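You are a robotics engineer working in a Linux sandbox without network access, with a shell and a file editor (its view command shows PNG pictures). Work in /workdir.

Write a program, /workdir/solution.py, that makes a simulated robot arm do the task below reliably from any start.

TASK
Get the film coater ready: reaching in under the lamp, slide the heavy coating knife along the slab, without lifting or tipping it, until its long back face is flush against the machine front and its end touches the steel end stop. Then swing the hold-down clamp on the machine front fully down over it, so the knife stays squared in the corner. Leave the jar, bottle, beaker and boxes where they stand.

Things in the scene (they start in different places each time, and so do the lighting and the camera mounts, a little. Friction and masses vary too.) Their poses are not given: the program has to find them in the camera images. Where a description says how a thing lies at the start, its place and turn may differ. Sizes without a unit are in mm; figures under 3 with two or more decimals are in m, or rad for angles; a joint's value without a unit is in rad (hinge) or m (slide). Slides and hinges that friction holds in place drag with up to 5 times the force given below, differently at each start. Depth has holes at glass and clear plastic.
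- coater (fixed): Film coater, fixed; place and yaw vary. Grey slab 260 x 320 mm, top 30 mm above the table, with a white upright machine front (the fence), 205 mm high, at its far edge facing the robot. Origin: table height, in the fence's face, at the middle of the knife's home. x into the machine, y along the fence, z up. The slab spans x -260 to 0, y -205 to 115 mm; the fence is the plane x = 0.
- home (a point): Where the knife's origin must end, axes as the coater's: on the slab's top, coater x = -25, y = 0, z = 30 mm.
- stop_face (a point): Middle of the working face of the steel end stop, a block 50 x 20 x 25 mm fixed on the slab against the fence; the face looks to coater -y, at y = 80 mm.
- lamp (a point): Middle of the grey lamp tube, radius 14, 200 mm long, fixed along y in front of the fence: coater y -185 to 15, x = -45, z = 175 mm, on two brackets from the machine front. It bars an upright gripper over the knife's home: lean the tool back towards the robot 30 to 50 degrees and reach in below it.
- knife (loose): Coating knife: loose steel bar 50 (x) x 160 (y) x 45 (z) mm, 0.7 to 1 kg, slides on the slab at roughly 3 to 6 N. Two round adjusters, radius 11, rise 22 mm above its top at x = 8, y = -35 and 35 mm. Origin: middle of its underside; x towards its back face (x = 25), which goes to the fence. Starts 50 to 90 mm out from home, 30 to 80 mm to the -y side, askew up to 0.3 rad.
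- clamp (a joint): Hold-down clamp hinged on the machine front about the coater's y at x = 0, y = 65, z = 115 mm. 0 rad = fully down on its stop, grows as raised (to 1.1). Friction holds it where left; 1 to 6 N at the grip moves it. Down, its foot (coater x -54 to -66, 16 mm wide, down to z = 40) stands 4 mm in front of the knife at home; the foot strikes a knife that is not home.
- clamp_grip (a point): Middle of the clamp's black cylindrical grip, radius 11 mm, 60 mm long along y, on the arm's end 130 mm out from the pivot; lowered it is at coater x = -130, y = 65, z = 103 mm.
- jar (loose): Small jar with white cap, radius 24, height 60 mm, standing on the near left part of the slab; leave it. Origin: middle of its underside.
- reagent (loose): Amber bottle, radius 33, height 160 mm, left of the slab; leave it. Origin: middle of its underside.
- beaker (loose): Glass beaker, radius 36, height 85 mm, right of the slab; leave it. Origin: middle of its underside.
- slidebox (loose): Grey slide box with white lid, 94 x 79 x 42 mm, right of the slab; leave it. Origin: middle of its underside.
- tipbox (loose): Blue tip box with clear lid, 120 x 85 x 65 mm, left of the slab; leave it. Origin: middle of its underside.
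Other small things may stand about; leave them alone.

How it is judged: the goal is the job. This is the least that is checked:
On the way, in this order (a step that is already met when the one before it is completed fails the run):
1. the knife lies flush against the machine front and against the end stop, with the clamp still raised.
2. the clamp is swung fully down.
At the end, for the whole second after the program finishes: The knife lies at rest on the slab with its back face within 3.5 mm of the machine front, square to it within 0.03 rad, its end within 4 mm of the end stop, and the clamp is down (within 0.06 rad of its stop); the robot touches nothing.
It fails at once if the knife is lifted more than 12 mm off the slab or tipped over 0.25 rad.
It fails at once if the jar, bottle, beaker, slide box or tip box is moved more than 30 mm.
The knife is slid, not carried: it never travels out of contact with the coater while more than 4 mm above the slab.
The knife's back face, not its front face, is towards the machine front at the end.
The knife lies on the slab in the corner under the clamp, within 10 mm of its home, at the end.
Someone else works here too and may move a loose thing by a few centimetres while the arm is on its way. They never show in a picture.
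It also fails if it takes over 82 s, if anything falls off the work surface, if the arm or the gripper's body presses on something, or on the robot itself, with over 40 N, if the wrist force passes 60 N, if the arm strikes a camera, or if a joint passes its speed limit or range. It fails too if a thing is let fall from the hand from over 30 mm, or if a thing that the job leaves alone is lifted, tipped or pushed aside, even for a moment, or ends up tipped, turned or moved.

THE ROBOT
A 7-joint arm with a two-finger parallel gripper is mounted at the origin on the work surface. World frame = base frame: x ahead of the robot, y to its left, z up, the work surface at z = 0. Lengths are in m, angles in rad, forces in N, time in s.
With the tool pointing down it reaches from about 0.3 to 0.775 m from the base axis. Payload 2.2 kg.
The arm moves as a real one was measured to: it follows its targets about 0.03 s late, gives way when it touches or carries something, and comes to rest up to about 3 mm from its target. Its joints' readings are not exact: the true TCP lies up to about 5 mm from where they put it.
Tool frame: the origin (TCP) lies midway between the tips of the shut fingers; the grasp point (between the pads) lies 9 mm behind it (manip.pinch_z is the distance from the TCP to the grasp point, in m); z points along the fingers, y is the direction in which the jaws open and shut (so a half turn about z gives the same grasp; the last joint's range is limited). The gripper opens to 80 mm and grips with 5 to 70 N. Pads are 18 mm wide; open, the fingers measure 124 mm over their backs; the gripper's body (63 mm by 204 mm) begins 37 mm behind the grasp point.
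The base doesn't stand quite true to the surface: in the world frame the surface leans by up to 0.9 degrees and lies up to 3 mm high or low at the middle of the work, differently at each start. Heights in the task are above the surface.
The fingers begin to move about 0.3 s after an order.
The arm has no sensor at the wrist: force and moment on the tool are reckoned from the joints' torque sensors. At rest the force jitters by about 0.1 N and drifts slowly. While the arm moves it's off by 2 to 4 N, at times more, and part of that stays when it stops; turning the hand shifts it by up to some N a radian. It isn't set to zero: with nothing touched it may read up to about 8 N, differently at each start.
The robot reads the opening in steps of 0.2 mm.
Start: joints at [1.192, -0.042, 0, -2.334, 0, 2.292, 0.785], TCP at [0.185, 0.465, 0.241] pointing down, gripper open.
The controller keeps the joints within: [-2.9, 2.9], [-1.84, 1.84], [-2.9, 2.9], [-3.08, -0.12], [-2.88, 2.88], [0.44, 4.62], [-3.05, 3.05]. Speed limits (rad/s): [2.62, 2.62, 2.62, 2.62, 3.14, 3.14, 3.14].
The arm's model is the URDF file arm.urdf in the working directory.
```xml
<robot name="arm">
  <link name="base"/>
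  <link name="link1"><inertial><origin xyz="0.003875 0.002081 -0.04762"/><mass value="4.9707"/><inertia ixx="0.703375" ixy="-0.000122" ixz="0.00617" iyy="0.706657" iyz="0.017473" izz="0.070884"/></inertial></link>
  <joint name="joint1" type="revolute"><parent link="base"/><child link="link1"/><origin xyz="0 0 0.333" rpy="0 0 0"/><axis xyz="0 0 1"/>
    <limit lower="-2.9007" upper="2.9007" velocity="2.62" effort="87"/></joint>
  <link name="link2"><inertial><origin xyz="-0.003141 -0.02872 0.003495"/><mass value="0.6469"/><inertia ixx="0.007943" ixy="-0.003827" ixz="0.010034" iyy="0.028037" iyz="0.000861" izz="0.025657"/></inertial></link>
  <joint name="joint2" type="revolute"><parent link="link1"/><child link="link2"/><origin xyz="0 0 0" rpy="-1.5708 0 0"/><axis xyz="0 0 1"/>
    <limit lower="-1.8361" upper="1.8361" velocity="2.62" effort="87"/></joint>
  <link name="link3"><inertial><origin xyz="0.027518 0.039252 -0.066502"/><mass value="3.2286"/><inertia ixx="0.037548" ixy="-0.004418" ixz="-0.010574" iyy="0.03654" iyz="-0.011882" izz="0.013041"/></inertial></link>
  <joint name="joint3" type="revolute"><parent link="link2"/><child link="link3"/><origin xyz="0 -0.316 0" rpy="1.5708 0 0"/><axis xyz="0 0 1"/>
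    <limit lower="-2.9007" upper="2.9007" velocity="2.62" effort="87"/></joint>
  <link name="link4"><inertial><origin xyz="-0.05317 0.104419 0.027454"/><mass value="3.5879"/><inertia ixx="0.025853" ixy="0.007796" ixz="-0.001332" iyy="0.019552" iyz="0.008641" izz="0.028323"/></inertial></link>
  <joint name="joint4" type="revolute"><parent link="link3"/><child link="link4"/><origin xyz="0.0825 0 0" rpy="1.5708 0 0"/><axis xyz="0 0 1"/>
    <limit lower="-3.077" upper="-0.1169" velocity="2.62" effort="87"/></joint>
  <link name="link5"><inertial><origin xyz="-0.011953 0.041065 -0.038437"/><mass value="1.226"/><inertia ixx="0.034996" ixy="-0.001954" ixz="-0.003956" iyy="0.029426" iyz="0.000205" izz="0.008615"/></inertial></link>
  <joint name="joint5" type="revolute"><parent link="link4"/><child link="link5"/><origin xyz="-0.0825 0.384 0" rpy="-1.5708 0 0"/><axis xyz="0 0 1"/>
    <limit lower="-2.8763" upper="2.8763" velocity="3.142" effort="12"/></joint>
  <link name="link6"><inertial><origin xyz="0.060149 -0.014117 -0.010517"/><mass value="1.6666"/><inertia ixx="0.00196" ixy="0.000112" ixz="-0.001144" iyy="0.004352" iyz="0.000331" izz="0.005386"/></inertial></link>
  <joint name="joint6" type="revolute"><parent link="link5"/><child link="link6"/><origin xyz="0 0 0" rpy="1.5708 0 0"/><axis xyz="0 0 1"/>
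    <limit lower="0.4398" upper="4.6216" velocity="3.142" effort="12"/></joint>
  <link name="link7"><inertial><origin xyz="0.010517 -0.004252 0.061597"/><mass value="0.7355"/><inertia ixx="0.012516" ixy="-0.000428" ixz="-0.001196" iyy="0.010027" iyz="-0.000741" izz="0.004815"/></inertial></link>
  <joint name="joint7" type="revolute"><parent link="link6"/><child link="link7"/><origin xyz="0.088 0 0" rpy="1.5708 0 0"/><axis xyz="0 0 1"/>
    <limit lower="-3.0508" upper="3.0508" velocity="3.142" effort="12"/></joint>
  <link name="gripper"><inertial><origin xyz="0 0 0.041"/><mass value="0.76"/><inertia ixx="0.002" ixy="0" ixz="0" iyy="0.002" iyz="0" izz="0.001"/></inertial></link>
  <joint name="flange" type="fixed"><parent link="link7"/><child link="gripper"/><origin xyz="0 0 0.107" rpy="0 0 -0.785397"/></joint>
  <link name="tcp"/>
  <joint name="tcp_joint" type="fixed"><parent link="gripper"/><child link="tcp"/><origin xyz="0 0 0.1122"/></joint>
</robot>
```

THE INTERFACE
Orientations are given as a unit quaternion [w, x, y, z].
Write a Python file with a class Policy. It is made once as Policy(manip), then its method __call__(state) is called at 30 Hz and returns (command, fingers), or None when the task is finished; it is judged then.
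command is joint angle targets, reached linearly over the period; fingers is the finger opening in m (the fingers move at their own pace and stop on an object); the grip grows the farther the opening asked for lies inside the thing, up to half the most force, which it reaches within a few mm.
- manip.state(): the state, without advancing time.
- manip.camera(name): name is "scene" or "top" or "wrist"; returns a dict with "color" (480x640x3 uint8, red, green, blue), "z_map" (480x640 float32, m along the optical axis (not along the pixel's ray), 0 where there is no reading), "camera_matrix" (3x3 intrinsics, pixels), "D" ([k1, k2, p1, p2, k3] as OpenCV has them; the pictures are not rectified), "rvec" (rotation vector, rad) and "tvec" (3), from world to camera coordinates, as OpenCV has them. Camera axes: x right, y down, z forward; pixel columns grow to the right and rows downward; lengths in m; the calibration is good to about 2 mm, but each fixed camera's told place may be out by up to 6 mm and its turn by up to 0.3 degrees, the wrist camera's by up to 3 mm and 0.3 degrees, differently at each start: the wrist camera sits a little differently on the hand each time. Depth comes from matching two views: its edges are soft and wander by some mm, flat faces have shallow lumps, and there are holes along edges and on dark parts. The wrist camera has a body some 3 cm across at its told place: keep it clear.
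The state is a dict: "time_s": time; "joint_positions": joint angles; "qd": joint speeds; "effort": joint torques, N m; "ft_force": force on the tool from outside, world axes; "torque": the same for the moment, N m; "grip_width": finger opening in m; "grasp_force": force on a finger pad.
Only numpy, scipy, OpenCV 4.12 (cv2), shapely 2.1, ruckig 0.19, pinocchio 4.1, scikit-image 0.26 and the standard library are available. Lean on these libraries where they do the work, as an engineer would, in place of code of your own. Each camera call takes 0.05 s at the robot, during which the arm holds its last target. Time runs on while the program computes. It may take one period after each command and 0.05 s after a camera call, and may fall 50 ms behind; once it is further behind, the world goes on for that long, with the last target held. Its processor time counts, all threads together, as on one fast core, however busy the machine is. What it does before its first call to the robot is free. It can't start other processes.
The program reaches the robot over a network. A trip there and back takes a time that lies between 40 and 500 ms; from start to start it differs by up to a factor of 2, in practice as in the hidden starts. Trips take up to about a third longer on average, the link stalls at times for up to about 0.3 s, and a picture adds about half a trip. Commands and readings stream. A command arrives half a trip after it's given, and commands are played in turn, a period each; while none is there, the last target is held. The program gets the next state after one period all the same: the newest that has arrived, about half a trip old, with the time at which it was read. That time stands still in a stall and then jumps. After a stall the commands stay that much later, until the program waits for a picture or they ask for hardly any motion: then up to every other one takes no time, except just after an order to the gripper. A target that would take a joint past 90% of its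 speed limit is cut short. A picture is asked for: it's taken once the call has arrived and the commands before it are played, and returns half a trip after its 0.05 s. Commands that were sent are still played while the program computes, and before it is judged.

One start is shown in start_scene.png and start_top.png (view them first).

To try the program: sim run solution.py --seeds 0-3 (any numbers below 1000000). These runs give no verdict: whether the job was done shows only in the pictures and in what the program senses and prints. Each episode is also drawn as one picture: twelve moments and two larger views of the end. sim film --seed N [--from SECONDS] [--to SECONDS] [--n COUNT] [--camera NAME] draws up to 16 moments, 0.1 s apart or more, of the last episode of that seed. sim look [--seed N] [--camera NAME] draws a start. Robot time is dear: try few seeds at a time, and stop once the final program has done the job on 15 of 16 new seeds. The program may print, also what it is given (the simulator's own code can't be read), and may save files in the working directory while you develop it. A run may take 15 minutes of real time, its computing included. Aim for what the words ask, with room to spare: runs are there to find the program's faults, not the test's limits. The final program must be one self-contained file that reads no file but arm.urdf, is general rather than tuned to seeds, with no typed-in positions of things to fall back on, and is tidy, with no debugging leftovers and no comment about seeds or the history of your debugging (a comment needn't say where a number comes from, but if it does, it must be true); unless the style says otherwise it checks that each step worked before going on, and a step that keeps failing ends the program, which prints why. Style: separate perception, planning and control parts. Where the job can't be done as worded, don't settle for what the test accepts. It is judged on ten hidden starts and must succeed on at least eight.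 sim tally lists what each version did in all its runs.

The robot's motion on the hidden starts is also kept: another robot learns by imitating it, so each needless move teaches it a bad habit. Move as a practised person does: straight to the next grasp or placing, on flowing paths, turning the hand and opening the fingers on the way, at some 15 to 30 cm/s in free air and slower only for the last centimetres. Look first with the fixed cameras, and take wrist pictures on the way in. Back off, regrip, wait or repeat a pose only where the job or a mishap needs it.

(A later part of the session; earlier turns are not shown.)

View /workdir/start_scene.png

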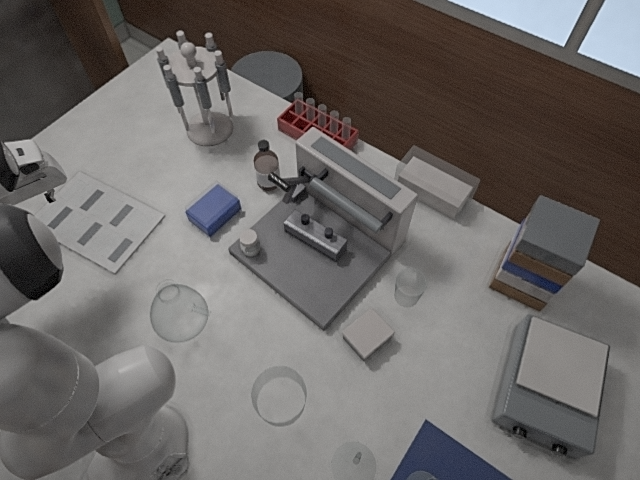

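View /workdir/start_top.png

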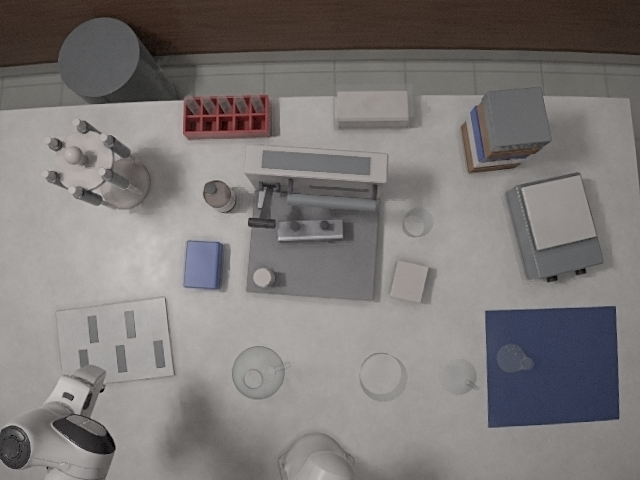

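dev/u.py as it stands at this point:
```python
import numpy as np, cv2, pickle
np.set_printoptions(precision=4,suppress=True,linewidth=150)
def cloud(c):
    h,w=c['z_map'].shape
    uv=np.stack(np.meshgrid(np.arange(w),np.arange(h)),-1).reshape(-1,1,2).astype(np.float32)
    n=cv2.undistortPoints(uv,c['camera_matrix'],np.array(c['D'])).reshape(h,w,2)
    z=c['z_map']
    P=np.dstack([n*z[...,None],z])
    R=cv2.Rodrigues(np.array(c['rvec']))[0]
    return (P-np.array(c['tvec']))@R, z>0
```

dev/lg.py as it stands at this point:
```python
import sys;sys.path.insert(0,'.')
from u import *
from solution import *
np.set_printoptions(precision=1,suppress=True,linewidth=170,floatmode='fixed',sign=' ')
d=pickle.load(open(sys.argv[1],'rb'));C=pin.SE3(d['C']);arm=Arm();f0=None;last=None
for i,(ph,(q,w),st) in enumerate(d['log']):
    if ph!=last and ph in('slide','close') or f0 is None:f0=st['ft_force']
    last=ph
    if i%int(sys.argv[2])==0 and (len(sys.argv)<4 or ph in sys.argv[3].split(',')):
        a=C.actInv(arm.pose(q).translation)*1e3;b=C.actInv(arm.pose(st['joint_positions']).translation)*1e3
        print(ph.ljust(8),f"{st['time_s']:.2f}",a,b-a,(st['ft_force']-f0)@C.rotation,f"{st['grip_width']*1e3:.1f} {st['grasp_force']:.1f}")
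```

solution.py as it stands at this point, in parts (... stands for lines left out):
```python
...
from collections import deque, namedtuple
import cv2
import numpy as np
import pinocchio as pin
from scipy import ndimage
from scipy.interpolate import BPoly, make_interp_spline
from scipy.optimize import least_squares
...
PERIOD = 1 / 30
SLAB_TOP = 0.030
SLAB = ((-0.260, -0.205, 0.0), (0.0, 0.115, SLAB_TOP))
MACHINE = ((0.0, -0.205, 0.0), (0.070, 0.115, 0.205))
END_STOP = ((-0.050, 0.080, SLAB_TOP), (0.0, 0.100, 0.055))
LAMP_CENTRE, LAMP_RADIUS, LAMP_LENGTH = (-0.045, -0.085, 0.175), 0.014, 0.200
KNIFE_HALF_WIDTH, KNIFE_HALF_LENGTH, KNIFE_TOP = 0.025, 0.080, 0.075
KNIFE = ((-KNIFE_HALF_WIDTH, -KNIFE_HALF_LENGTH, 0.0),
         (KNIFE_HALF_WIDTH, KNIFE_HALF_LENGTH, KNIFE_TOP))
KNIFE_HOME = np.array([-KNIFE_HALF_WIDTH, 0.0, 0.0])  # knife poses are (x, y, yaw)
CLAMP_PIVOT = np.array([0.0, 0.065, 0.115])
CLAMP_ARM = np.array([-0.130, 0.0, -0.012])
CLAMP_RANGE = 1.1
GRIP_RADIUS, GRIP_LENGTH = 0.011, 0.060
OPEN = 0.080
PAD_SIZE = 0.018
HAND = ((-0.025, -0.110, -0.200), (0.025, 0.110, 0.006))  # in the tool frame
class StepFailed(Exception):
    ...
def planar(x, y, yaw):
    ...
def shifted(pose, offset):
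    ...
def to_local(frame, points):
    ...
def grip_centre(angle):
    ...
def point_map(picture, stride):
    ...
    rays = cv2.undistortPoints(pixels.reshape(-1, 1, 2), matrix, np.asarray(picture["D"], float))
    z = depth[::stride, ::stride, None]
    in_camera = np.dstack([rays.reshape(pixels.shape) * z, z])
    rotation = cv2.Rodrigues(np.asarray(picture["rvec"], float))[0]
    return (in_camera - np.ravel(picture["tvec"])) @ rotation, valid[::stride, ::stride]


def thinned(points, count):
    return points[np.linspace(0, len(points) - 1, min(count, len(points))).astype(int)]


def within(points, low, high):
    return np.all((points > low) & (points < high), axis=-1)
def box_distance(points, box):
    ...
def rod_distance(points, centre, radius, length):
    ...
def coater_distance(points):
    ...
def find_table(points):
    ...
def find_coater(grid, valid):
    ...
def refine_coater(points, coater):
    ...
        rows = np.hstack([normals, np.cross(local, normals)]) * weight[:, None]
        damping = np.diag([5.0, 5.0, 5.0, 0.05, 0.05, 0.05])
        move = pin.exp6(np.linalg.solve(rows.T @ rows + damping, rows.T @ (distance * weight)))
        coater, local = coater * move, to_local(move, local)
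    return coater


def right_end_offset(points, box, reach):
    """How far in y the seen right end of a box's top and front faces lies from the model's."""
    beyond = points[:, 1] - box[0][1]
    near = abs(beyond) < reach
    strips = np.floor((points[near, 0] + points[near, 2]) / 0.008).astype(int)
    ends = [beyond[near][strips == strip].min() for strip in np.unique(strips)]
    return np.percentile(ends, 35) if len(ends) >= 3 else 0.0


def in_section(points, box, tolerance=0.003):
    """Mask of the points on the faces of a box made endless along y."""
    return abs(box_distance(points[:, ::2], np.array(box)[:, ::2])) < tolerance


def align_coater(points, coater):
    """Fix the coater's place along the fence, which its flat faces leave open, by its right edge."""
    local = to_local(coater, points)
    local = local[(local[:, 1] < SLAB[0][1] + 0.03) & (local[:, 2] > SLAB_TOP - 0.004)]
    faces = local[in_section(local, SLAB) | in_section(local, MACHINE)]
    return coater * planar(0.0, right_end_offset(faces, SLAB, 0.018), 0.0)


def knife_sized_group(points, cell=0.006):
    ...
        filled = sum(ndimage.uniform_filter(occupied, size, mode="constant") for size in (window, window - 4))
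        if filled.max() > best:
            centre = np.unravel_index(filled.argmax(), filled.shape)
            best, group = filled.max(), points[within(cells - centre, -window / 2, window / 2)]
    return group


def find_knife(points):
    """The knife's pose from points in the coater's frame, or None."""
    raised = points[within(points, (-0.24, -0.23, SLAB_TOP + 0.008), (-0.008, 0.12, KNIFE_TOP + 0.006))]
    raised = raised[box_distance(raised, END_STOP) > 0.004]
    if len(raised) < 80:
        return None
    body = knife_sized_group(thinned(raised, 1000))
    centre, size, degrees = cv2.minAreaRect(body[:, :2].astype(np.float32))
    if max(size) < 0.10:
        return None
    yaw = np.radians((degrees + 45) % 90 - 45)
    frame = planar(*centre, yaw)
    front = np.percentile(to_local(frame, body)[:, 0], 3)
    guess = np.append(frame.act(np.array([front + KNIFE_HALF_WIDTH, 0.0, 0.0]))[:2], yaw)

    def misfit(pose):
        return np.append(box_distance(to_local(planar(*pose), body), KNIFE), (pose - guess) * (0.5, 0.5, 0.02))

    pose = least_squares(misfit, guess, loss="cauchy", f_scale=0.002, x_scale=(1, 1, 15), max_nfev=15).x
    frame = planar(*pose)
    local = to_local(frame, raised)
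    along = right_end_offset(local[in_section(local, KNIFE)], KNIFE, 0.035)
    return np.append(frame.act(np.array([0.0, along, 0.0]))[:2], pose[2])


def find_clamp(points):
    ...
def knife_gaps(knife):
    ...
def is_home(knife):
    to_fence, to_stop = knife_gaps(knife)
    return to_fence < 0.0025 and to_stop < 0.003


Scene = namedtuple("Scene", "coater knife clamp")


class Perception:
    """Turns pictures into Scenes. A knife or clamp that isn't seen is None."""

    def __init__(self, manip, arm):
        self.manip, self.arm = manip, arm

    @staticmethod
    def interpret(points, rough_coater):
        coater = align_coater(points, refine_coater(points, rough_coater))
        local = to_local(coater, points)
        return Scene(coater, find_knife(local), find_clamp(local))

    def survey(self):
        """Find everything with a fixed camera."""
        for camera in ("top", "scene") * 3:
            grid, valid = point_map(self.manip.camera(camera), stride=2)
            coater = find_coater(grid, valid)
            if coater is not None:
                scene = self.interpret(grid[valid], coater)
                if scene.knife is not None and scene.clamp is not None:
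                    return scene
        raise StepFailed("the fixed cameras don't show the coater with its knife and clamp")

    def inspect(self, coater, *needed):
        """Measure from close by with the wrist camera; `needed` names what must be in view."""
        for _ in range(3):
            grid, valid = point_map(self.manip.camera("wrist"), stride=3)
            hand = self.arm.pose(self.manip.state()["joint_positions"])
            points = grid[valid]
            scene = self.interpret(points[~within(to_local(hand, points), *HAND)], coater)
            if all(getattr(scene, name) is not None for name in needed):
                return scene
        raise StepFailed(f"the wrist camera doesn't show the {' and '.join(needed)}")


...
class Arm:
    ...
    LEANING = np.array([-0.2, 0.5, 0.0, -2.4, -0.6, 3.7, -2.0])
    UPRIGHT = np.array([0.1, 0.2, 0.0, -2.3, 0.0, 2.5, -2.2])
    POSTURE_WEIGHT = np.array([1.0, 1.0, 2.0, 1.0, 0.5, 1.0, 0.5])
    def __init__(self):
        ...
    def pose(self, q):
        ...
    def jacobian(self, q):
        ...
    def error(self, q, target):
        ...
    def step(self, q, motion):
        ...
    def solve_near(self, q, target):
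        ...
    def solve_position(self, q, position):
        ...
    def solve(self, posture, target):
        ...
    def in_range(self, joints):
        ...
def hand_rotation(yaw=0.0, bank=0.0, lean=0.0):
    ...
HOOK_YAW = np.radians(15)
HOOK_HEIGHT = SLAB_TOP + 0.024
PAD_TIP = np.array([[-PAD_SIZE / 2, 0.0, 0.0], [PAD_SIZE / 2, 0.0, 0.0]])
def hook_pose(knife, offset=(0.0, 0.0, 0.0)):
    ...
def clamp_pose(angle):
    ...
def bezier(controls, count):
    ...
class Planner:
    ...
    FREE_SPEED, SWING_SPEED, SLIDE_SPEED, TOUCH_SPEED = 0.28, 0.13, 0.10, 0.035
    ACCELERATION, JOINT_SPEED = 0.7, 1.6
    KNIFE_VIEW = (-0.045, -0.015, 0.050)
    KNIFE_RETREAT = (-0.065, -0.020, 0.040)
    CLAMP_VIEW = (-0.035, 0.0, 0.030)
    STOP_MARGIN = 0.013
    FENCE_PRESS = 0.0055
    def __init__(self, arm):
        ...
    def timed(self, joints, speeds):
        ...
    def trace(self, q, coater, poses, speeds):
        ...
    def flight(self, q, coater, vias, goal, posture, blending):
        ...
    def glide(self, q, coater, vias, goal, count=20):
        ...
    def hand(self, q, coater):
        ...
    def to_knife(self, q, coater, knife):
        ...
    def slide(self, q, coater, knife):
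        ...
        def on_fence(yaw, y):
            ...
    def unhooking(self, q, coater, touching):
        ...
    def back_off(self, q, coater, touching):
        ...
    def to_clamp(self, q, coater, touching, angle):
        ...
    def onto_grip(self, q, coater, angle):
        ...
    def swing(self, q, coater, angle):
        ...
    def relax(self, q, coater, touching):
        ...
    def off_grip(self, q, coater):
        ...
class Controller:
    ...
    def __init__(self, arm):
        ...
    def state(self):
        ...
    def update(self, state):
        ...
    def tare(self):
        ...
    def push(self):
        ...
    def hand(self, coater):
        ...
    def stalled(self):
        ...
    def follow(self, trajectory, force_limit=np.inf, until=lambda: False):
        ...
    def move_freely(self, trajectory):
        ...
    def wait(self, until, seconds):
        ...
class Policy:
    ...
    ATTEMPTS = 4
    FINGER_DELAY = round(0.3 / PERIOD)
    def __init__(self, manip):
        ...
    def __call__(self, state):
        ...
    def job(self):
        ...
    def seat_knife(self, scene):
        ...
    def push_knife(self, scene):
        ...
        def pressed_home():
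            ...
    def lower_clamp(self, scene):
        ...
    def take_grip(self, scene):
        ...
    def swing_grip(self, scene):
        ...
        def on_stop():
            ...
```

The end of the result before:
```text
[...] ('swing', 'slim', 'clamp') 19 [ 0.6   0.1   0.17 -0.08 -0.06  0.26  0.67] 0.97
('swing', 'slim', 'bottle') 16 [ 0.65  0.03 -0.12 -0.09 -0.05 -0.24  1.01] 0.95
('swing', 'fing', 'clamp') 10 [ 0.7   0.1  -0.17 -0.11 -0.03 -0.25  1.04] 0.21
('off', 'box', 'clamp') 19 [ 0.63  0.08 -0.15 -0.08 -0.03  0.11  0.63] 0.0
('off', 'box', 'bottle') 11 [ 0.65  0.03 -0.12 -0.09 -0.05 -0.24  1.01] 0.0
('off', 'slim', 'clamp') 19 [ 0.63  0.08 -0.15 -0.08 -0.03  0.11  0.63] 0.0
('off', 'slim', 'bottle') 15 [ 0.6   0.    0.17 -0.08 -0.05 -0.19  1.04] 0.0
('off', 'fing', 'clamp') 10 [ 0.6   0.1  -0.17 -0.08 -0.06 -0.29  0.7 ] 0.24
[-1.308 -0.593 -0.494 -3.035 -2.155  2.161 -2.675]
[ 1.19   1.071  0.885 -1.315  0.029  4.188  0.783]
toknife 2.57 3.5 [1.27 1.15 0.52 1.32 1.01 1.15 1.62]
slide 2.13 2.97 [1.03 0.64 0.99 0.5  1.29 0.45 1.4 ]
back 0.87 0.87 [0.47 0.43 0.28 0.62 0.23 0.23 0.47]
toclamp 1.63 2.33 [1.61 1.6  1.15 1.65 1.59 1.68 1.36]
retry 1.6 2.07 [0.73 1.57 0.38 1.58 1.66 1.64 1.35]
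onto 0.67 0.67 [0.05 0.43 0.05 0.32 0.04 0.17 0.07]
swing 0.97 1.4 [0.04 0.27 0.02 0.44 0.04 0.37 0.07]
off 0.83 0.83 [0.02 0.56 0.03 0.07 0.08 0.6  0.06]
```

```bash
cd /workdir; cat > dev/t3.py <<'E'
import sys,time,glob;sys.path.insert(0,'.')
from u import *
from solution import *
arm=Arm()
for f in sys.argv[1:]:
    d=pickle.load(open(f,'rb'));C=pin.SE3(d['C0'])
    for n,(p,st) in d['pics'].items():
        if n not in('top','w1','w1b','w3'):continue
        g,v=point_map(p,3 if n[0]=='w' else 2);H=arm.pose(st['joint_positions']);v=v&~within(to_local(H,g),*HAND)
        c=align_coater(g[v],refine_coater(g[v],C));L=to_local(c,g[v]);F=L[(in_section(L,SLAB)|in_section(L,MACHINE))&(L[:,2]>.026)]
        l=right_end_offset(F*[1,-1,1],((0,-.115,0),),.02);px=np.median(p['z_map'])/p['camera_matrix'][0,0]
        k=find_knife(L);K=to_local(planar(*k),L);K=K[in_section(K,KNIFE)&(K[:,2]>.038)];kl=right_end_offset(K*[1,-1,1],KNIFE,.02)
        a=find_clamp(L);gy=None
        if a is not None:G=L[(abs(rod_distance(L,grip_centre(a),.011,.09))<.003)];gy=np.percentile(G[:,1],[2,98])
        print(n,'slab loss',round(l,4),round(l/px/2,1),'knife loss',round(kl,4),round(kl/px/2,1),'px',px,gy)
E
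python3 dev/t3.py data/e56020.pkl data/e33856.pkl
```

```text
top slab loss 0.0147 2.9 knife loss 0.014 2.8 px 0.0025264326728036087 [0.0373 0.0806]
w1 slab loss 0.0095 10.4 knife loss 0.0047 5.2 px 0.0004534003833036241 None
w1b slab loss 0.0095 10.5 knife loss 0.0045 4.9 px 0.0004547089640829203 None
w3 slab loss 0.0069 4.2 knife loss -0.0184 -11.3 px 0.0008139662945917473 [0.0345 0.088 ]
top slab loss 0.0107 2.1 knife loss 0.0173 3.4 px 0.0025697244997619417 [0.0359 0.0774]
w1 slab loss 0.0104 11.2 knife loss 0.0058 6.2 px 0.0004629860382583172 None
w1b slab loss 0.009 9.7 knife loss 0.0052 5.6 px 0.00046401597197619974 None
w3 slab loss 0.0063 4.1 knife loss -0.0117 -7.6 px 0.0007678137153708207 [0.0343 0.088 ]
```

```bash
cd /workdir; python3 - <<'E'
s=open('solution.py').read()
def rep(a,b):
    global s
    assert s.count(a)==1,a
    s=s.replace(a,b)
rep('''def thinned(''','''def edge_loss(picture, place):
    """The width that soft depth edges take off a face near a world point: about three pixels."""
    rotation = cv2.Rodrigues(np.asarray(picture["rvec"], float))[0]
    depth = (rotation @ place + np.ravel(picture["tvec"]))[2]
    return 3.0 * depth / picture["camera_matrix"][0][0]


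def thinned(''')
rep("def align_coater(points, coater):","def align_coater(points, coater, loss):")
rep("right_end_offset(faces, SLAB, 0.018), 0.0)","right_end_offset(faces, SLAB, 0.020, loss), 0.0)")
rep("def right_end_offset(points, box, reach):","def right_end_offset(points, box, reach, loss):")
rep("np.percentile(ends, 35) if","np.percentile(ends, 35) - loss if")
rep("def find_knife(points):","def find_knife(points, loss):")
rep("KNIFE, 0.035)","KNIFE, 0.035, loss)")
rep('''    def interpret(points, rough_coater):
        coater = align_coater(points, refine_coater(points, rough_coater))
        local = to_local(coater, points)
        return Scene(coater, find_knife(local), find_clamp(local))''','''    def interpret(picture, points, rough_coater):
        loss = edge_loss(picture, rough_coater.act(np.array([KNIFE_HOME[0], -KNIFE_HALF_LENGTH, SLAB_TOP])))
        coater = align_coater(points, refine_coater(points, rough_coater), loss)
        local = to_local(coater, points)
        return Scene(coater, find_knife(local, loss), find_clamp(local))''')
rep('''            grid, valid = point_map(self.manip.camera(camera), stride=2)''','''            picture = self.manip.camera(camera)
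            grid, valid = point_map(picture, stride=2)''')
rep("self.interpret(grid[valid], coater)","self.interpret(picture, grid[valid], coater)")
rep('''            grid, valid = point_map(self.manip.camera("wrist"), stride=3)''','''            picture = self.manip.camera("wrist")
            grid, valid = point_map(picture, stride=3)''')
rep("self.interpret(points[~","self.interpret(picture, points[~")
open('solution.py','w').write(s)
E
cat > dev/tail.py <<'E'

import pickle, traceback
_P=Policy
class _M:
    def __init__(s,m):s.m=m;s.pics={}
    def state(s):return s.m.state()
    def camera(s,n):
        p=s.m.camera(n);s.pics[f'{n[0]}{len(s.pics)}']=(p,s.m.state());return p
class Policy(_P):
    def __init__(s,m):
        s.m=_M(m);super().__init__(s.m);s.log=[];s.ph='';s.sc=[]
        np.set_printoptions(precision=4,suppress=True)
        def wrap(n,f):
            def g(*a,**k):s.ph=n;return f(*a,**k)
            return g
        for n in 'to_knife slide back_off to_clamp onto_grip swing relax off_grip'.split():setattr(s.planner,n,wrap(n,getattr(s.planner,n)))
        f=s.perception.interpret
        def it(*a):
            r=f(*a);s.sc.append(r);print(round(m.state()['time_s'],2),r.coater.translation,round(pin.rpy.matrixToRpy(r.coater.rotation)[2],3),r.knife,r.clamp and round(r.clamp,3));return r
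        s.perception.interpret=it
    def __call__(s,st):
        try:r=super().__call__(st)
        except Exception:print(traceback.format_exc());r=None
        if r is None:
            i=int(abs(s.m.pics['t0'][0]['tvec'][0])*1e6);print('log',i)
            pickle.dump(dict(log=s.log,pics=s.m.pics,C=s.sc[1].coater.homogeneous,C0=s.sc[0].coater.homogeneous,Cs=[x.coater.homogeneous for x in s.sc]),open(f'data/r{i}.pkl','wb'))
        else:s.log.append((s.ph,r,st,len(s.sc)-1))
        return r
E
cat > dev/lg.py <<'E'
import sys;sys.path.insert(0,'.')
from u import *
from solution import *
np.set_printoptions(precision=1,suppress=True,linewidth=170,floatmode='fixed',sign=' ')
d=pickle.load(open(sys.argv[1],'rb'));arm=Arm();f0=None;last=None
for i,(ph,(q,w),st,ci) in enumerate(d['log']):
    C=pin.SE3(d['Cs'][ci])
    if ph!=last and ph in('slide','onto_grip') or f0 is None:f0=st['ft_force']
    last=ph
    if i%int(sys.argv[2])==0 and (len(sys.argv)<4 or ph in sys.argv[3].split(',')):
        a=C.actInv(arm.pose(q).translation)*1e3;b=C.actInv(arm.pose(st['joint_positions']).translation)*1e3
        print(ph.ljust(9),f"{st['time_s']:.2f}",a,b,(st['ft_force']-f0)@C.rotation,f"{w*1e3:.0f} {st['grip_width']*1e3:.1f} {st['grasp_force']:.1f}")
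E
cat solution.py dev/tail.py > dev/logged.py; sim run dev/logged.py --seeds 0-1
```

```text
seed 0: ran (13.93 s, 0.05 s of it while the program computed)
  peaks (forces smoothed over 0.04 s; joint_speed as a share of its limit): {'wrist_N': 31.38, 'joint_speed': 0.57}
  printed:
    0.16 [ 0.6802 -0.0645  0.0023] -0.142 [-0.0816 -0.0367  0.1198] 0.88
    3.56 [ 0.6786 -0.0631  0.0021] -0.145 [-0.0822 -0.0358  0.1372] None
    8.39 [ 0.6755 -0.0594  0.0012] -0.138 [-0.0248 -0.0005  0.    ] 0.895
    12.61 [ 0.6758 -0.0578  0.0012] -0.139 [-0.0247 -0.0024  0.0038] -0.005
    Done: knife 0.0 mm from the fence and 2.4 mm from the end stop, clamp at -0.005 rad.
    log 56020
seed 1: ran (13.22 s, 0.06 s of it while the program computed)
  peaks (forces smoothed over 0.04 s; joint_speed as a share of its limit): {'wrist_N': 24.39, 'joint_speed': 0.59}
  printed:
    0.15 [ 0.6328  0.0964 -0.0015] 0.145 [-0.103  -0.0569 -0.0405] 0.695
    3.07 [ 0.6403  0.0889 -0.003 ] 0.138 [-0.1026 -0.0605 -0.0555] None
    8.15 [ 0.6357  0.0918 -0.0035] 0.141 [-0.0249 -0.0006 -0.0019] 0.715
    11.89 [ 0.6357  0.0928 -0.0034] 0.14 [-0.0248 -0.0019 -0.003 ] -0.0
    Done: knife 0.1 mm from the fence and 1.9 mm from the end stop, clamp at -0.000 rad.
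    log 33856
seed 0 drawn, picture: /workdir/pics/film_10_0.png
seed 1 drawn, picture: /workdir/pics/film_10_1.png
2 run
```

View /workdir/pics/film_10_0.png

```bash
cd /workdir; python3 dev/lg.py data/r56020.pkl 2 slide,to_clamp | sed -n 25,56p;  python3 dev/lg.py data/r56020.pkl 2 onto_grip,swing,relax,off_grip; python3 dev/lg.py data/r33856.pkl 3 onto_grip,swing,relax,off_grip
```

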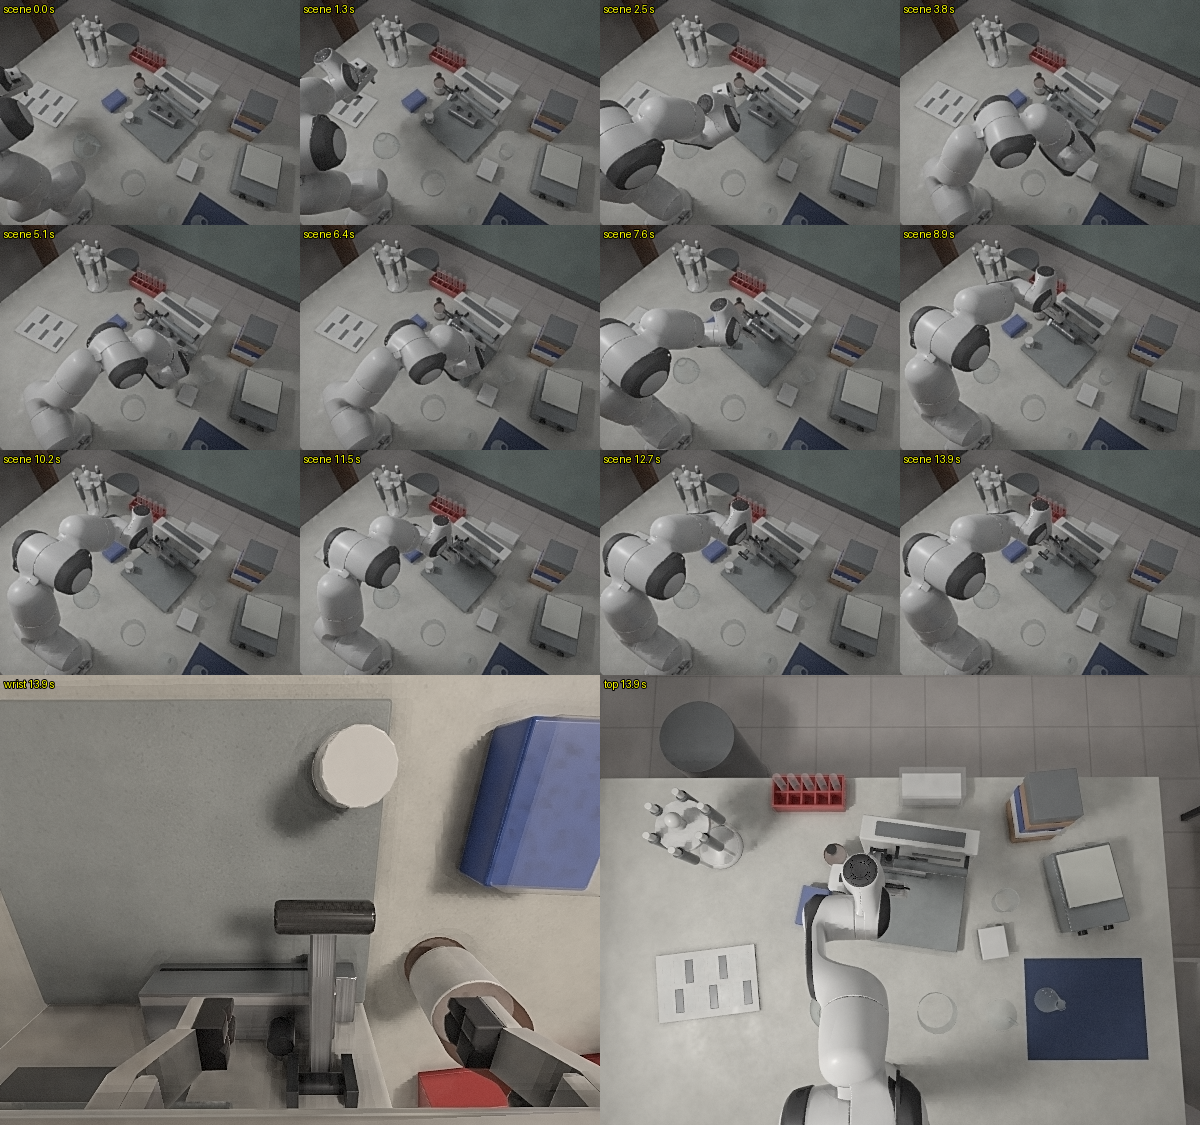

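```text
slide     5.16 [-54.7 -59.9  54.0] [-64.8 -64.6  53.5] [-1.4 -1.2 -1.4] 80 80.0 0.6
slide     5.22 [-51.5 -58.3  54.0] [-60.7 -61.7  53.1] [-1.6 -0.7  0.1] 80 80.0 0.8
slide     5.29 [-49.3 -56.6  54.0] [-56.4 -59.9  53.3] [-1.1 -0.0 -1.3] 80 80.0 0.7
slide     5.36 [-48.2 -54.6  54.0] [-52.3 -58.6  53.6] [-0.6  0.6 -1.9] 80 80.0 0.6
slide     5.42 [-47.6 -52.3  54.0] [-49.6 -57.0  53.8] [ 0.2 -0.3 -1.4] 80 80.0 0.6
slide     5.49 [-47.1 -50.1  54.0] [-48.2 -55.6  53.8] [-0.1 -0.5 -1.8] 80 80.0 0.8
slide     5.56 [-46.7 -47.8  54.0] [-47.4 -53.9  53.2] [-0.2 -0.8 -1.2] 80 80.0 0.9
slide     5.62 [-46.4 -45.5  54.0] [-46.8 -51.6  53.0] [-0.3 -0.7 -0.9] 80 80.0 1.0
slide     5.69 [-46.2 -43.2  54.0] [-46.5 -49.2  53.1] [-0.5 -1.9 -1.2] 80 80.0 1.4
slide     5.76 [-45.8 -40.9  54.0] [-46.6 -46.6  53.1] [ 0.1 -0.7 -1.7] 80 80.0 1.3
slide     5.83 [-45.1 -38.7  54.0] [-46.5 -44.1  53.1] [-1.3 -0.6 -1.4] 80 80.0 1.6
slide     5.89 [-44.1 -36.7  54.0] [-46.3 -42.7  53.0] [-4.0 -3.9  1.0] 80 80.0 3.7
slide     5.96 [-42.9 -34.6  54.0] [-46.4 -42.6  53.1] [-2.9 -4.4 -0.6] 80 80.0 3.3
slide     6.03 [-42.0 -32.5  54.0] [-46.2 -42.4  53.0] [-6.7 -6.6  1.6] 80 80.0 4.8
slide     6.09 [-41.5 -30.3  54.0] [-46.1 -42.3  53.0] [-9.0 -8.6  2.2] 80 80.0 5.7
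slide     6.16 [-41.4 -28.0  54.0] [-46.0 -42.1  53.0] [-11.0 -10.7   3.1] 80 80.0 6.9
to_clamp  6.22 [-41.8 -29.3  53.9] [-46.0 -41.9  53.0] [-11.9 -14.2   3.3] 80 80.0 8.4
to_clamp  6.29 [-42.7 -32.1  53.8] [-46.0 -41.8  53.0] [-11.0 -14.9   2.8] 80 80.0 8.8
to_clamp  6.36 [-44.1 -36.2  53.6] [-46.0 -41.9  52.9] [ -9.1 -12.6   2.4] 80 80.0 7.8
to_clamp  6.42 [-45.9 -41.2  53.3] [-46.1 -42.2  52.9] [-7.3 -8.7  1.3] 80 80.0 6.2
to_clamp  6.49 [-48.3 -45.8  53.1] [-46.4 -42.7  53.0] [-1.7 -3.2 -1.0] 80 80.0 3.3
to_clamp  6.56 [-52.6 -49.7  53.5] [-46.9 -43.3  53.1] [ 0.5  1.6 -1.6] 80 80.0 0.6
to_clamp  6.62 [-59.6 -52.9  54.8] [-48.0 -45.0  53.1] [ 1.3  3.0 -0.6] 80 80.0 0.0
to_clamp  6.69 [-69.6 -55.6  57.9] [-50.9 -49.2  52.4] [ 2.6  3.3 -1.7] 80 80.0 0.0
to_clamp  6.76 [-82.2 -57.4  63.4] [-57.9 -53.6  52.5] [ 1.0  2.3 -2.2] 80 80.0 0.0
to_clamp  6.83 [-96.5 -57.7  71.7] [-68.5 -57.1  55.0] [ 1.0  1.7 -2.6] 80 80.0 0.0
to_clamp  6.89 [-111.0  -56.2   82.4] [-81.2 -59.6  61.0] [ 0.9  1.6 -1.4] 80 80.0 0.0
to_clamp  6.96 [-124.4  -52.9   94.5] [-95.4 -60.3  70.5] [-0.4 -0.1 -1.6] 80 80.0 0.0
to_clamp  7.03 [-136.2  -48.0  107.4] [-109.6  -60.0   82.3] [ 0.3 -1.2 -3.1] 80 80.0 0.0
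to_clamp  7.09 [-146.2  -42.2  120.0] [-122.8  -57.6   96.0] [-1.3  0.2 -0.5] 80 80.0 0.0
to_clamp  7.16 [-154.1  -36.1  131.5] [-134.6  -51.3  110.3] [-0.2 -0.3  1.2] 80 80.0 0.0
to_clamp  7.22 [-160.1  -29.9  141.9] [-145.2  -42.4  123.9] [-0.1  1.3  0.3] 80 80.0 0.0
onto_grip 8.43 [-124.2   63.4  227.3] [-124.3   63.2  227.5] [-0.6 -0.4  0.7] 80 80.0 0.0
onto_grip 8.50 [-121.7   63.5  225.3] [-124.3   63.0  227.5] [-0.1 -0.1  0.7] 80 80.0 0.0
onto_grip 8.57 [-117.1   63.7  221.6] [-124.3   62.8  227.2] [-0.6 -0.2  1.2] 80 80.0 0.0
onto_grip 8.63 [-110.9   64.0  216.5] [-123.1   62.9  225.9] [-1.6 -0.7  0.9] 80 80.0 0.0
onto_grip 8.70 [-104.5   64.3  211.3] [-119.1   63.3  222.5] [-1.7 -0.1  1.6] 80 80.0 0.0
onto_grip 8.77 [-99.0  64.6 206.7] [-112.3   63.8  216.6] [ 0.0  0.0  0.0] 45 80.0 0.0
onto_grip 8.83 [-94.7  64.8 203.2] [-104.7   64.1  209.4] [-0.1  0.6 -0.4] 45 80.0 0.0
onto_grip 8.90 [-92.0  64.9 201.0] [-98.1  64.3 203.2] [ 0.3  0.3 -1.4] 45 80.0 0.0
onto_grip 8.97 [-90.9  65.0 200.1] [-93.4  64.4 199.6] [-0.0 -0.9 -0.8] 45 80.0 0.0
onto_grip 9.03 [-90.7  65.0 199.9] [-90.9  64.6 198.5] [-0.3 -1.3 -0.5] 45 80.0 0.0
onto_grip 9.10 [-90.7  65.0 199.9] [-90.1  64.7 198.9] [-1.2 -1.1 -0.1] 45 80.0 0.0
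onto_grip 9.17 [-90.7  65.0 199.9] [-89.9  64.8 199.1] [-1.4 -1.1 -0.3] 45 78.5 0.0
onto_grip 9.23 [-90.7  65.0 199.9] [-89.9  64.8 199.1] [-1.4 -1.1 -0.2] 45 73.1 0.0
onto_grip 9.30 [-90.7  65.0 199.9] [-89.9  64.8 199.1] [-1.2 -1.2 -0.0] 45 66.7 0.0
onto_grip 9.37 [-90.7  65.0 199.9] [-89.9  62.8 199.0] [ 0.0 -2.0 -0.9] 45 60.3 0.0
swing     9.43 [-91.8  65.0 198.7] [-89.9  62.8 199.0] [ 0.1 -2.9 -1.0] 45 59.8 34.9
swing     9.45 [-94.1  65.0 196.4] [-89.9  62.8 199.0] [ 0.1 -3.0 -1.6] 45 59.8 34.9
swing     9.57 [-97.8  65.0 192.3] [-89.9  62.8 199.0] [ 0.7 -2.8 -0.5] 45 59.8 34.9
swing     9.63 [-102.7   65.0  186.3] [-90.0  62.8 198.9] [ 1.4 -2.4  2.7] 45 59.8 34.9
swing     9.70 [-107.7   65.0  179.3] [-90.3  62.8 198.5] [ 4.7 -2.4  4.9] 45 59.8 34.9
swing     9.77 [-112.4   65.0  172.0] [-92.3  62.8 196.4] [ 4.4 -3.5  9.9] 45 59.8 34.9
swing     9.83 [-116.5   65.0  164.4] [-96.2  62.8 192.2] [ 6.5 -2.7 11.2] 45 59.8 35.0
swing     9.90 [-120.1   65.0  156.6] [-102.3   62.8  184.8] [ 4.0 -3.0 12.1] 45 59.8 35.0
swing     9.97 [-123.2   65.0  148.5] [-108.4   62.8  176.2] [ 4.0 -4.1  9.8] 45 59.8 35.0
swing     10.03 [-125.8   65.0  140.2] [-113.1   62.9  168.3] [ 2.1 -2.4  9.0] 45 59.8 35.0
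swing     10.10 [-127.8   65.0  131.8] [-116.8   62.9  161.0] [ 3.0 -1.1 11.4] 45 59.8 35.0
swing     10.17 [-129.2   65.0  123.5] [-120.1   62.9  153.2] [ 2.9 -0.9 10.7] 45 59.8 35.0
swing     10.22 [-130.0   65.0  116.0] [-122.7   62.9  145.9] [ 1.6 -2.5 10.1] 45 59.8 35.0
swing     10.29 [-130.4   65.0  109.8] [-125.2   62.9  137.1] [ 1.2 -2.4 10.3] 45 59.8 35.0
swing     10.37 [-130.5   65.0  104.9] [-127.2   63.0  127.2] [-0.6 -2.3 11.1] 45 59.8 35.0
swing     10.43 [-130.4   65.0  101.1] [-128.2   63.0  119.2] [-0.5 -1.6  9.3] 45 59.8 35.0
swing     10.50 [-130.3   65.0   98.0] [-128.6   63.0  112.7] [-1.6 -0.6  9.3] 45 59.8 35.0
swing     10.57 [-130.1   65.0   95.3] [-128.8   63.1  107.8] [-1.7 -1.3  9.3] 45 59.8 35.0
swing     10.63 [-129.9   65.0   92.9] [-128.8   63.1  104.5] [-1.4 -1.5  9.8] 45 59.8 35.0
swing     10.70 [-129.6   65.0   90.5] [-128.8   63.1  102.1] [-0.9 -1.2 10.1] 45 59.8 35.0
swing     10.77 [-129.3   65.0   88.2] [-128.7   63.1   99.9] [-1.5 -1.2 10.5] 45 59.8 35.0
swing     10.83 [-129.0   65.0   85.9] [-128.5   63.1   97.6] [-1.4 -1.3 11.0] 45 59.8 35.0
swing     10.90 [-128.6   65.0   83.6] [-128.4   63.1   95.2] [-1.5 -0.9 10.7] 45 59.8 35.0
swing     10.97 [-128.2   65.0   81.3] [-128.1   63.1   92.7] [-1.5 -1.0  9.8] 45 59.8 35.0
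swing     11.03 [-127.7   65.0   79.0] [-128.1   63.1   92.4] [-6.0 -2.2 18.9] 45 59.8 35.0
relax     11.10 [-127.7   64.8   80.2] [-128.1   63.1   92.3] [-8.2 -2.6 21.9] 80 59.8 35.0
relax     11.17 [-127.8   64.4   83.3] [-128.2   63.1   92.2] [-10.2  -2.7  26.8] 80 59.8 35.0
relax     11.23 [-127.9   63.8   87.4] [-128.1   63.1   92.2] [-11.6  -2.8  28.8] 80 59.8 34.9
relax     11.30 [-128.0   63.4   90.8] [-128.1   63.1   92.3] [-11.4  -2.9  25.8] 80 59.8 35.0
relax     11.37 [-128.1   63.2   92.1] [-128.0   63.2   92.4] [-8.4 -2.0 16.9] 80 59.8 35.0
relax     11.43 [-128.1   63.1   92.4] [-127.9   63.1   92.6] [-5.5 -0.6  8.3] 80 59.8 35.0
relax     11.50 [-128.1   63.1   92.4] [-127.9   63.1   92.7] [-2.5 -0.8  2.8] 80 60.0 8.6
off_grip  11.57 [-128.1   63.1   93.2] [-127.9   63.0   92.5] [-0.0  1.0 -0.9] 80 64.0 0.0
off_grip  11.63 [-128.1   63.1   95.3] [-127.9   63.0   92.5] [-0.1  0.8 -0.4] 80 69.9 0.0
off_grip  11.70 [-128.1   63.1   99.8] [-127.9   63.0   92.5] [ 0.1  0.9 -0.7] 80 76.3 0.0
off_grip  11.77 [-128.0   63.2  107.2] [-127.8   63.1   92.5] [ 0.0  0.8 -1.0] 80 79.2 0.0
off_grip  11.83 [-128.0   63.2  118.1] [-127.4   63.1   93.6] [ 0.2  0.8 -2.2] 80 79.7 0.0
off_grip  11.90 [-128.0   63.2  131.8] [-126.6   63.3   97.5] [ 1.7  0.6 -2.7] 80 80.0 0.0
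off_grip  11.97 [-128.0   63.2  146.4] [-126.3   63.5  105.2] [ 1.2  0.9 -3.3] 80 80.0 0.0
off_grip  12.03 [-128.0   63.2  159.5] [-126.1   63.6  117.3] [ 0.7 -0.3 -3.4] 80 80.0 0.0
off_grip  12.10 [-128.1   63.2  169.6] [-126.0   63.6  132.8] [ 0.3 -0.0 -1.2] 80 80.0 0.0
off_grip  12.17 [-128.1   63.1  176.3] [-126.3   63.7  149.6] [ 0.0  0.1 -1.4] 80 80.0 0.0
off_grip  12.23 [-128.1   63.1  180.2] [-126.9   63.6  164.4] [-0.1  0.6  1.0] 80 80.0 0.0
off_grip  12.30 [-128.1   63.1  181.8] [-127.5   63.5  174.7] [-1.4  1.2  0.8] 80 80.0 0.0
off_grip  12.37 [-128.1   63.1  182.4] [-127.8   63.4  179.9] [-1.3  1.3  1.8] 80 80.0 0.0
onto_grip 8.18 [-139.0   63.0  208.3] [-139.1   62.8  208.4] [-0.3  1.1  1.5] 80 80.0 0.0
onto_grip 8.28 [-134.4   63.3  204.7] [-139.1   62.6  208.3] [-1.0  1.0  1.5] 80 80.0 0.0
onto_grip 8.38 [-125.5   63.8  197.7] [-137.2   62.6  206.3] [-2.2  1.1  2.3] 80 80.0 0.0
onto_grip 8.48 [-116.3   64.4  190.3] [-128.9   63.6  199.7] [-2.0  1.7  2.0] 80 80.0 0.0
onto_grip 8.58 [-109.6   64.8  185.0] [-117.6   64.2  189.4] [-1.6  1.6 -0.4] 45 80.0 0.0
onto_grip 8.68 [-106.5   65.0  182.6] [-109.1   64.6  182.2] [-1.4  1.5 -0.6] 45 80.0 0.0
onto_grip 8.78 [-106.0   65.0  182.2] [-105.8   64.9  180.9] [-1.4  2.5 -0.4] 45 80.0 0.0
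onto_grip 8.88 [-106.0   65.0  182.2] [-105.4   65.0  181.4] [-2.4  2.2  0.7] 45 79.2 0.0
onto_grip 8.98 [-106.0   65.0  182.2] [-105.4   65.0  181.4] [-2.5  2.3  0.3] 45 71.6 0.0
onto_grip 9.08 [-106.0   65.0  182.2] [-105.4   65.0  181.4] [-2.2  2.1  0.5] 45 61.7 0.0
swing     9.18 [-107.6   65.0  179.9] [-105.4   65.6  181.4] [-1.1  3.4 -0.6] 45 59.8 35.0
swing     9.28 [-111.6   65.0  173.4] [-105.5   65.6  181.2] [-1.3  3.1  6.6] 45 59.8 35.0
swing     9.38 [-117.4   65.0  162.7] [-106.9   65.5  179.3] [-1.2  3.3 13.0] 45 59.8 35.0
swing     9.48 [-122.4   65.0  150.7] [-111.7   65.6  171.5] [  2.8   2.0  11.8] 45 59.8 35.0
swing     9.58 [-126.3   65.0  138.4] [-118.6   65.6  157.8] [  0.4   4.2  11.4] 45 59.8 35.0
swing     9.68 [-128.9   65.0  125.8] [-123.6   65.6  143.9] [-0.1  3.2 11.5] 45 59.8 35.0
swing     9.78 [-130.2   65.0  114.5] [-126.7   65.6  131.7] [-3.5  2.9 11.8] 45 59.8 35.0
swing     9.88 [-130.5   65.0  106.1] [-128.4   65.6  119.9] [-4.0  2.9  9.9] 45 59.8 35.0
swing     9.98 [-130.4   65.0  100.3] [-129.0   65.7  110.3] [-4.5  1.9  8.5] 45 59.8 35.0
swing     10.08 [-130.1   65.0   96.1] [-129.0   65.7  104.4] [-3.3  1.8  9.7] 45 59.8 35.0
swing     10.18 [-129.8   65.0   92.5] [-129.0   65.7  101.0] [-2.4  2.0 10.4] 45 59.8 35.0
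swing     10.28 [-129.4   65.0   89.0] [-128.8   65.7   97.9] [-2.6  1.7 10.0] 45 59.8 35.0
swing     10.38 [-128.9   65.0   85.6] [-128.5   65.7   94.2] [-2.8  2.0 10.4] 45 59.8 35.0
swing     10.48 [-128.3   65.0   82.1] [-128.3   65.7   92.3] [-3.9  2.0 14.2] 45 59.8 35.0
relax     10.58 [-128.3   65.2   84.5] [-128.3   65.7   92.2] [-9.3  1.6 23.6] 80 59.8 35.0
relax     10.68 [-128.3   65.5   89.5] [-128.2   65.7   92.3] [-8.3  1.7 18.5] 80 59.8 35.0
relax     10.78 [-128.3   65.7   92.0] [-128.1   65.7   92.5] [-5.2  2.2  7.9] 80 59.8 35.0
relax     10.88 [-128.3   65.7   92.2] [-128.1   65.7   92.6] [ 0.1  1.3  0.8] 80 60.5 0.0
off_grip  10.98 [-128.3   65.7   93.8] [-128.1   65.5   92.5] [-0.6  1.3  0.4] 80 68.4 0.0
off_grip  11.08 [-128.3   65.7   99.6] [-128.0   65.5   92.6] [-0.8  1.6  0.1] 80 77.5 0.0
off_grip  11.18 [-128.2   65.7  112.1] [-127.0   65.6   96.1] [-0.6  1.3 -0.8] 80 79.7 0.0
off_grip  11.28 [-128.2   65.7  131.6] [-126.4   65.3  107.6] [-1.5 -0.2 -2.2] 80 80.0 0.0
off_grip  11.38 [-128.2   65.7  153.1] [-126.1   64.9  128.5] [ 0.3  2.2 -0.4] 80 80.0 0.0
off_grip  11.48 [-128.2   65.7  169.5] [-126.4   65.1  153.3] [-0.6  0.7  0.8] 80 80.0 0.0
off_grip  11.58 [-128.3   65.7  178.4] [-127.4   65.3  172.3] [-0.3  2.0  1.0] 80 80.0 0.0
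off_grip  11.68 [-128.3   65.7  181.7] [-127.9   65.3  180.3] [-1.7  0.8 -0.2] 80 80.0 0.0
```

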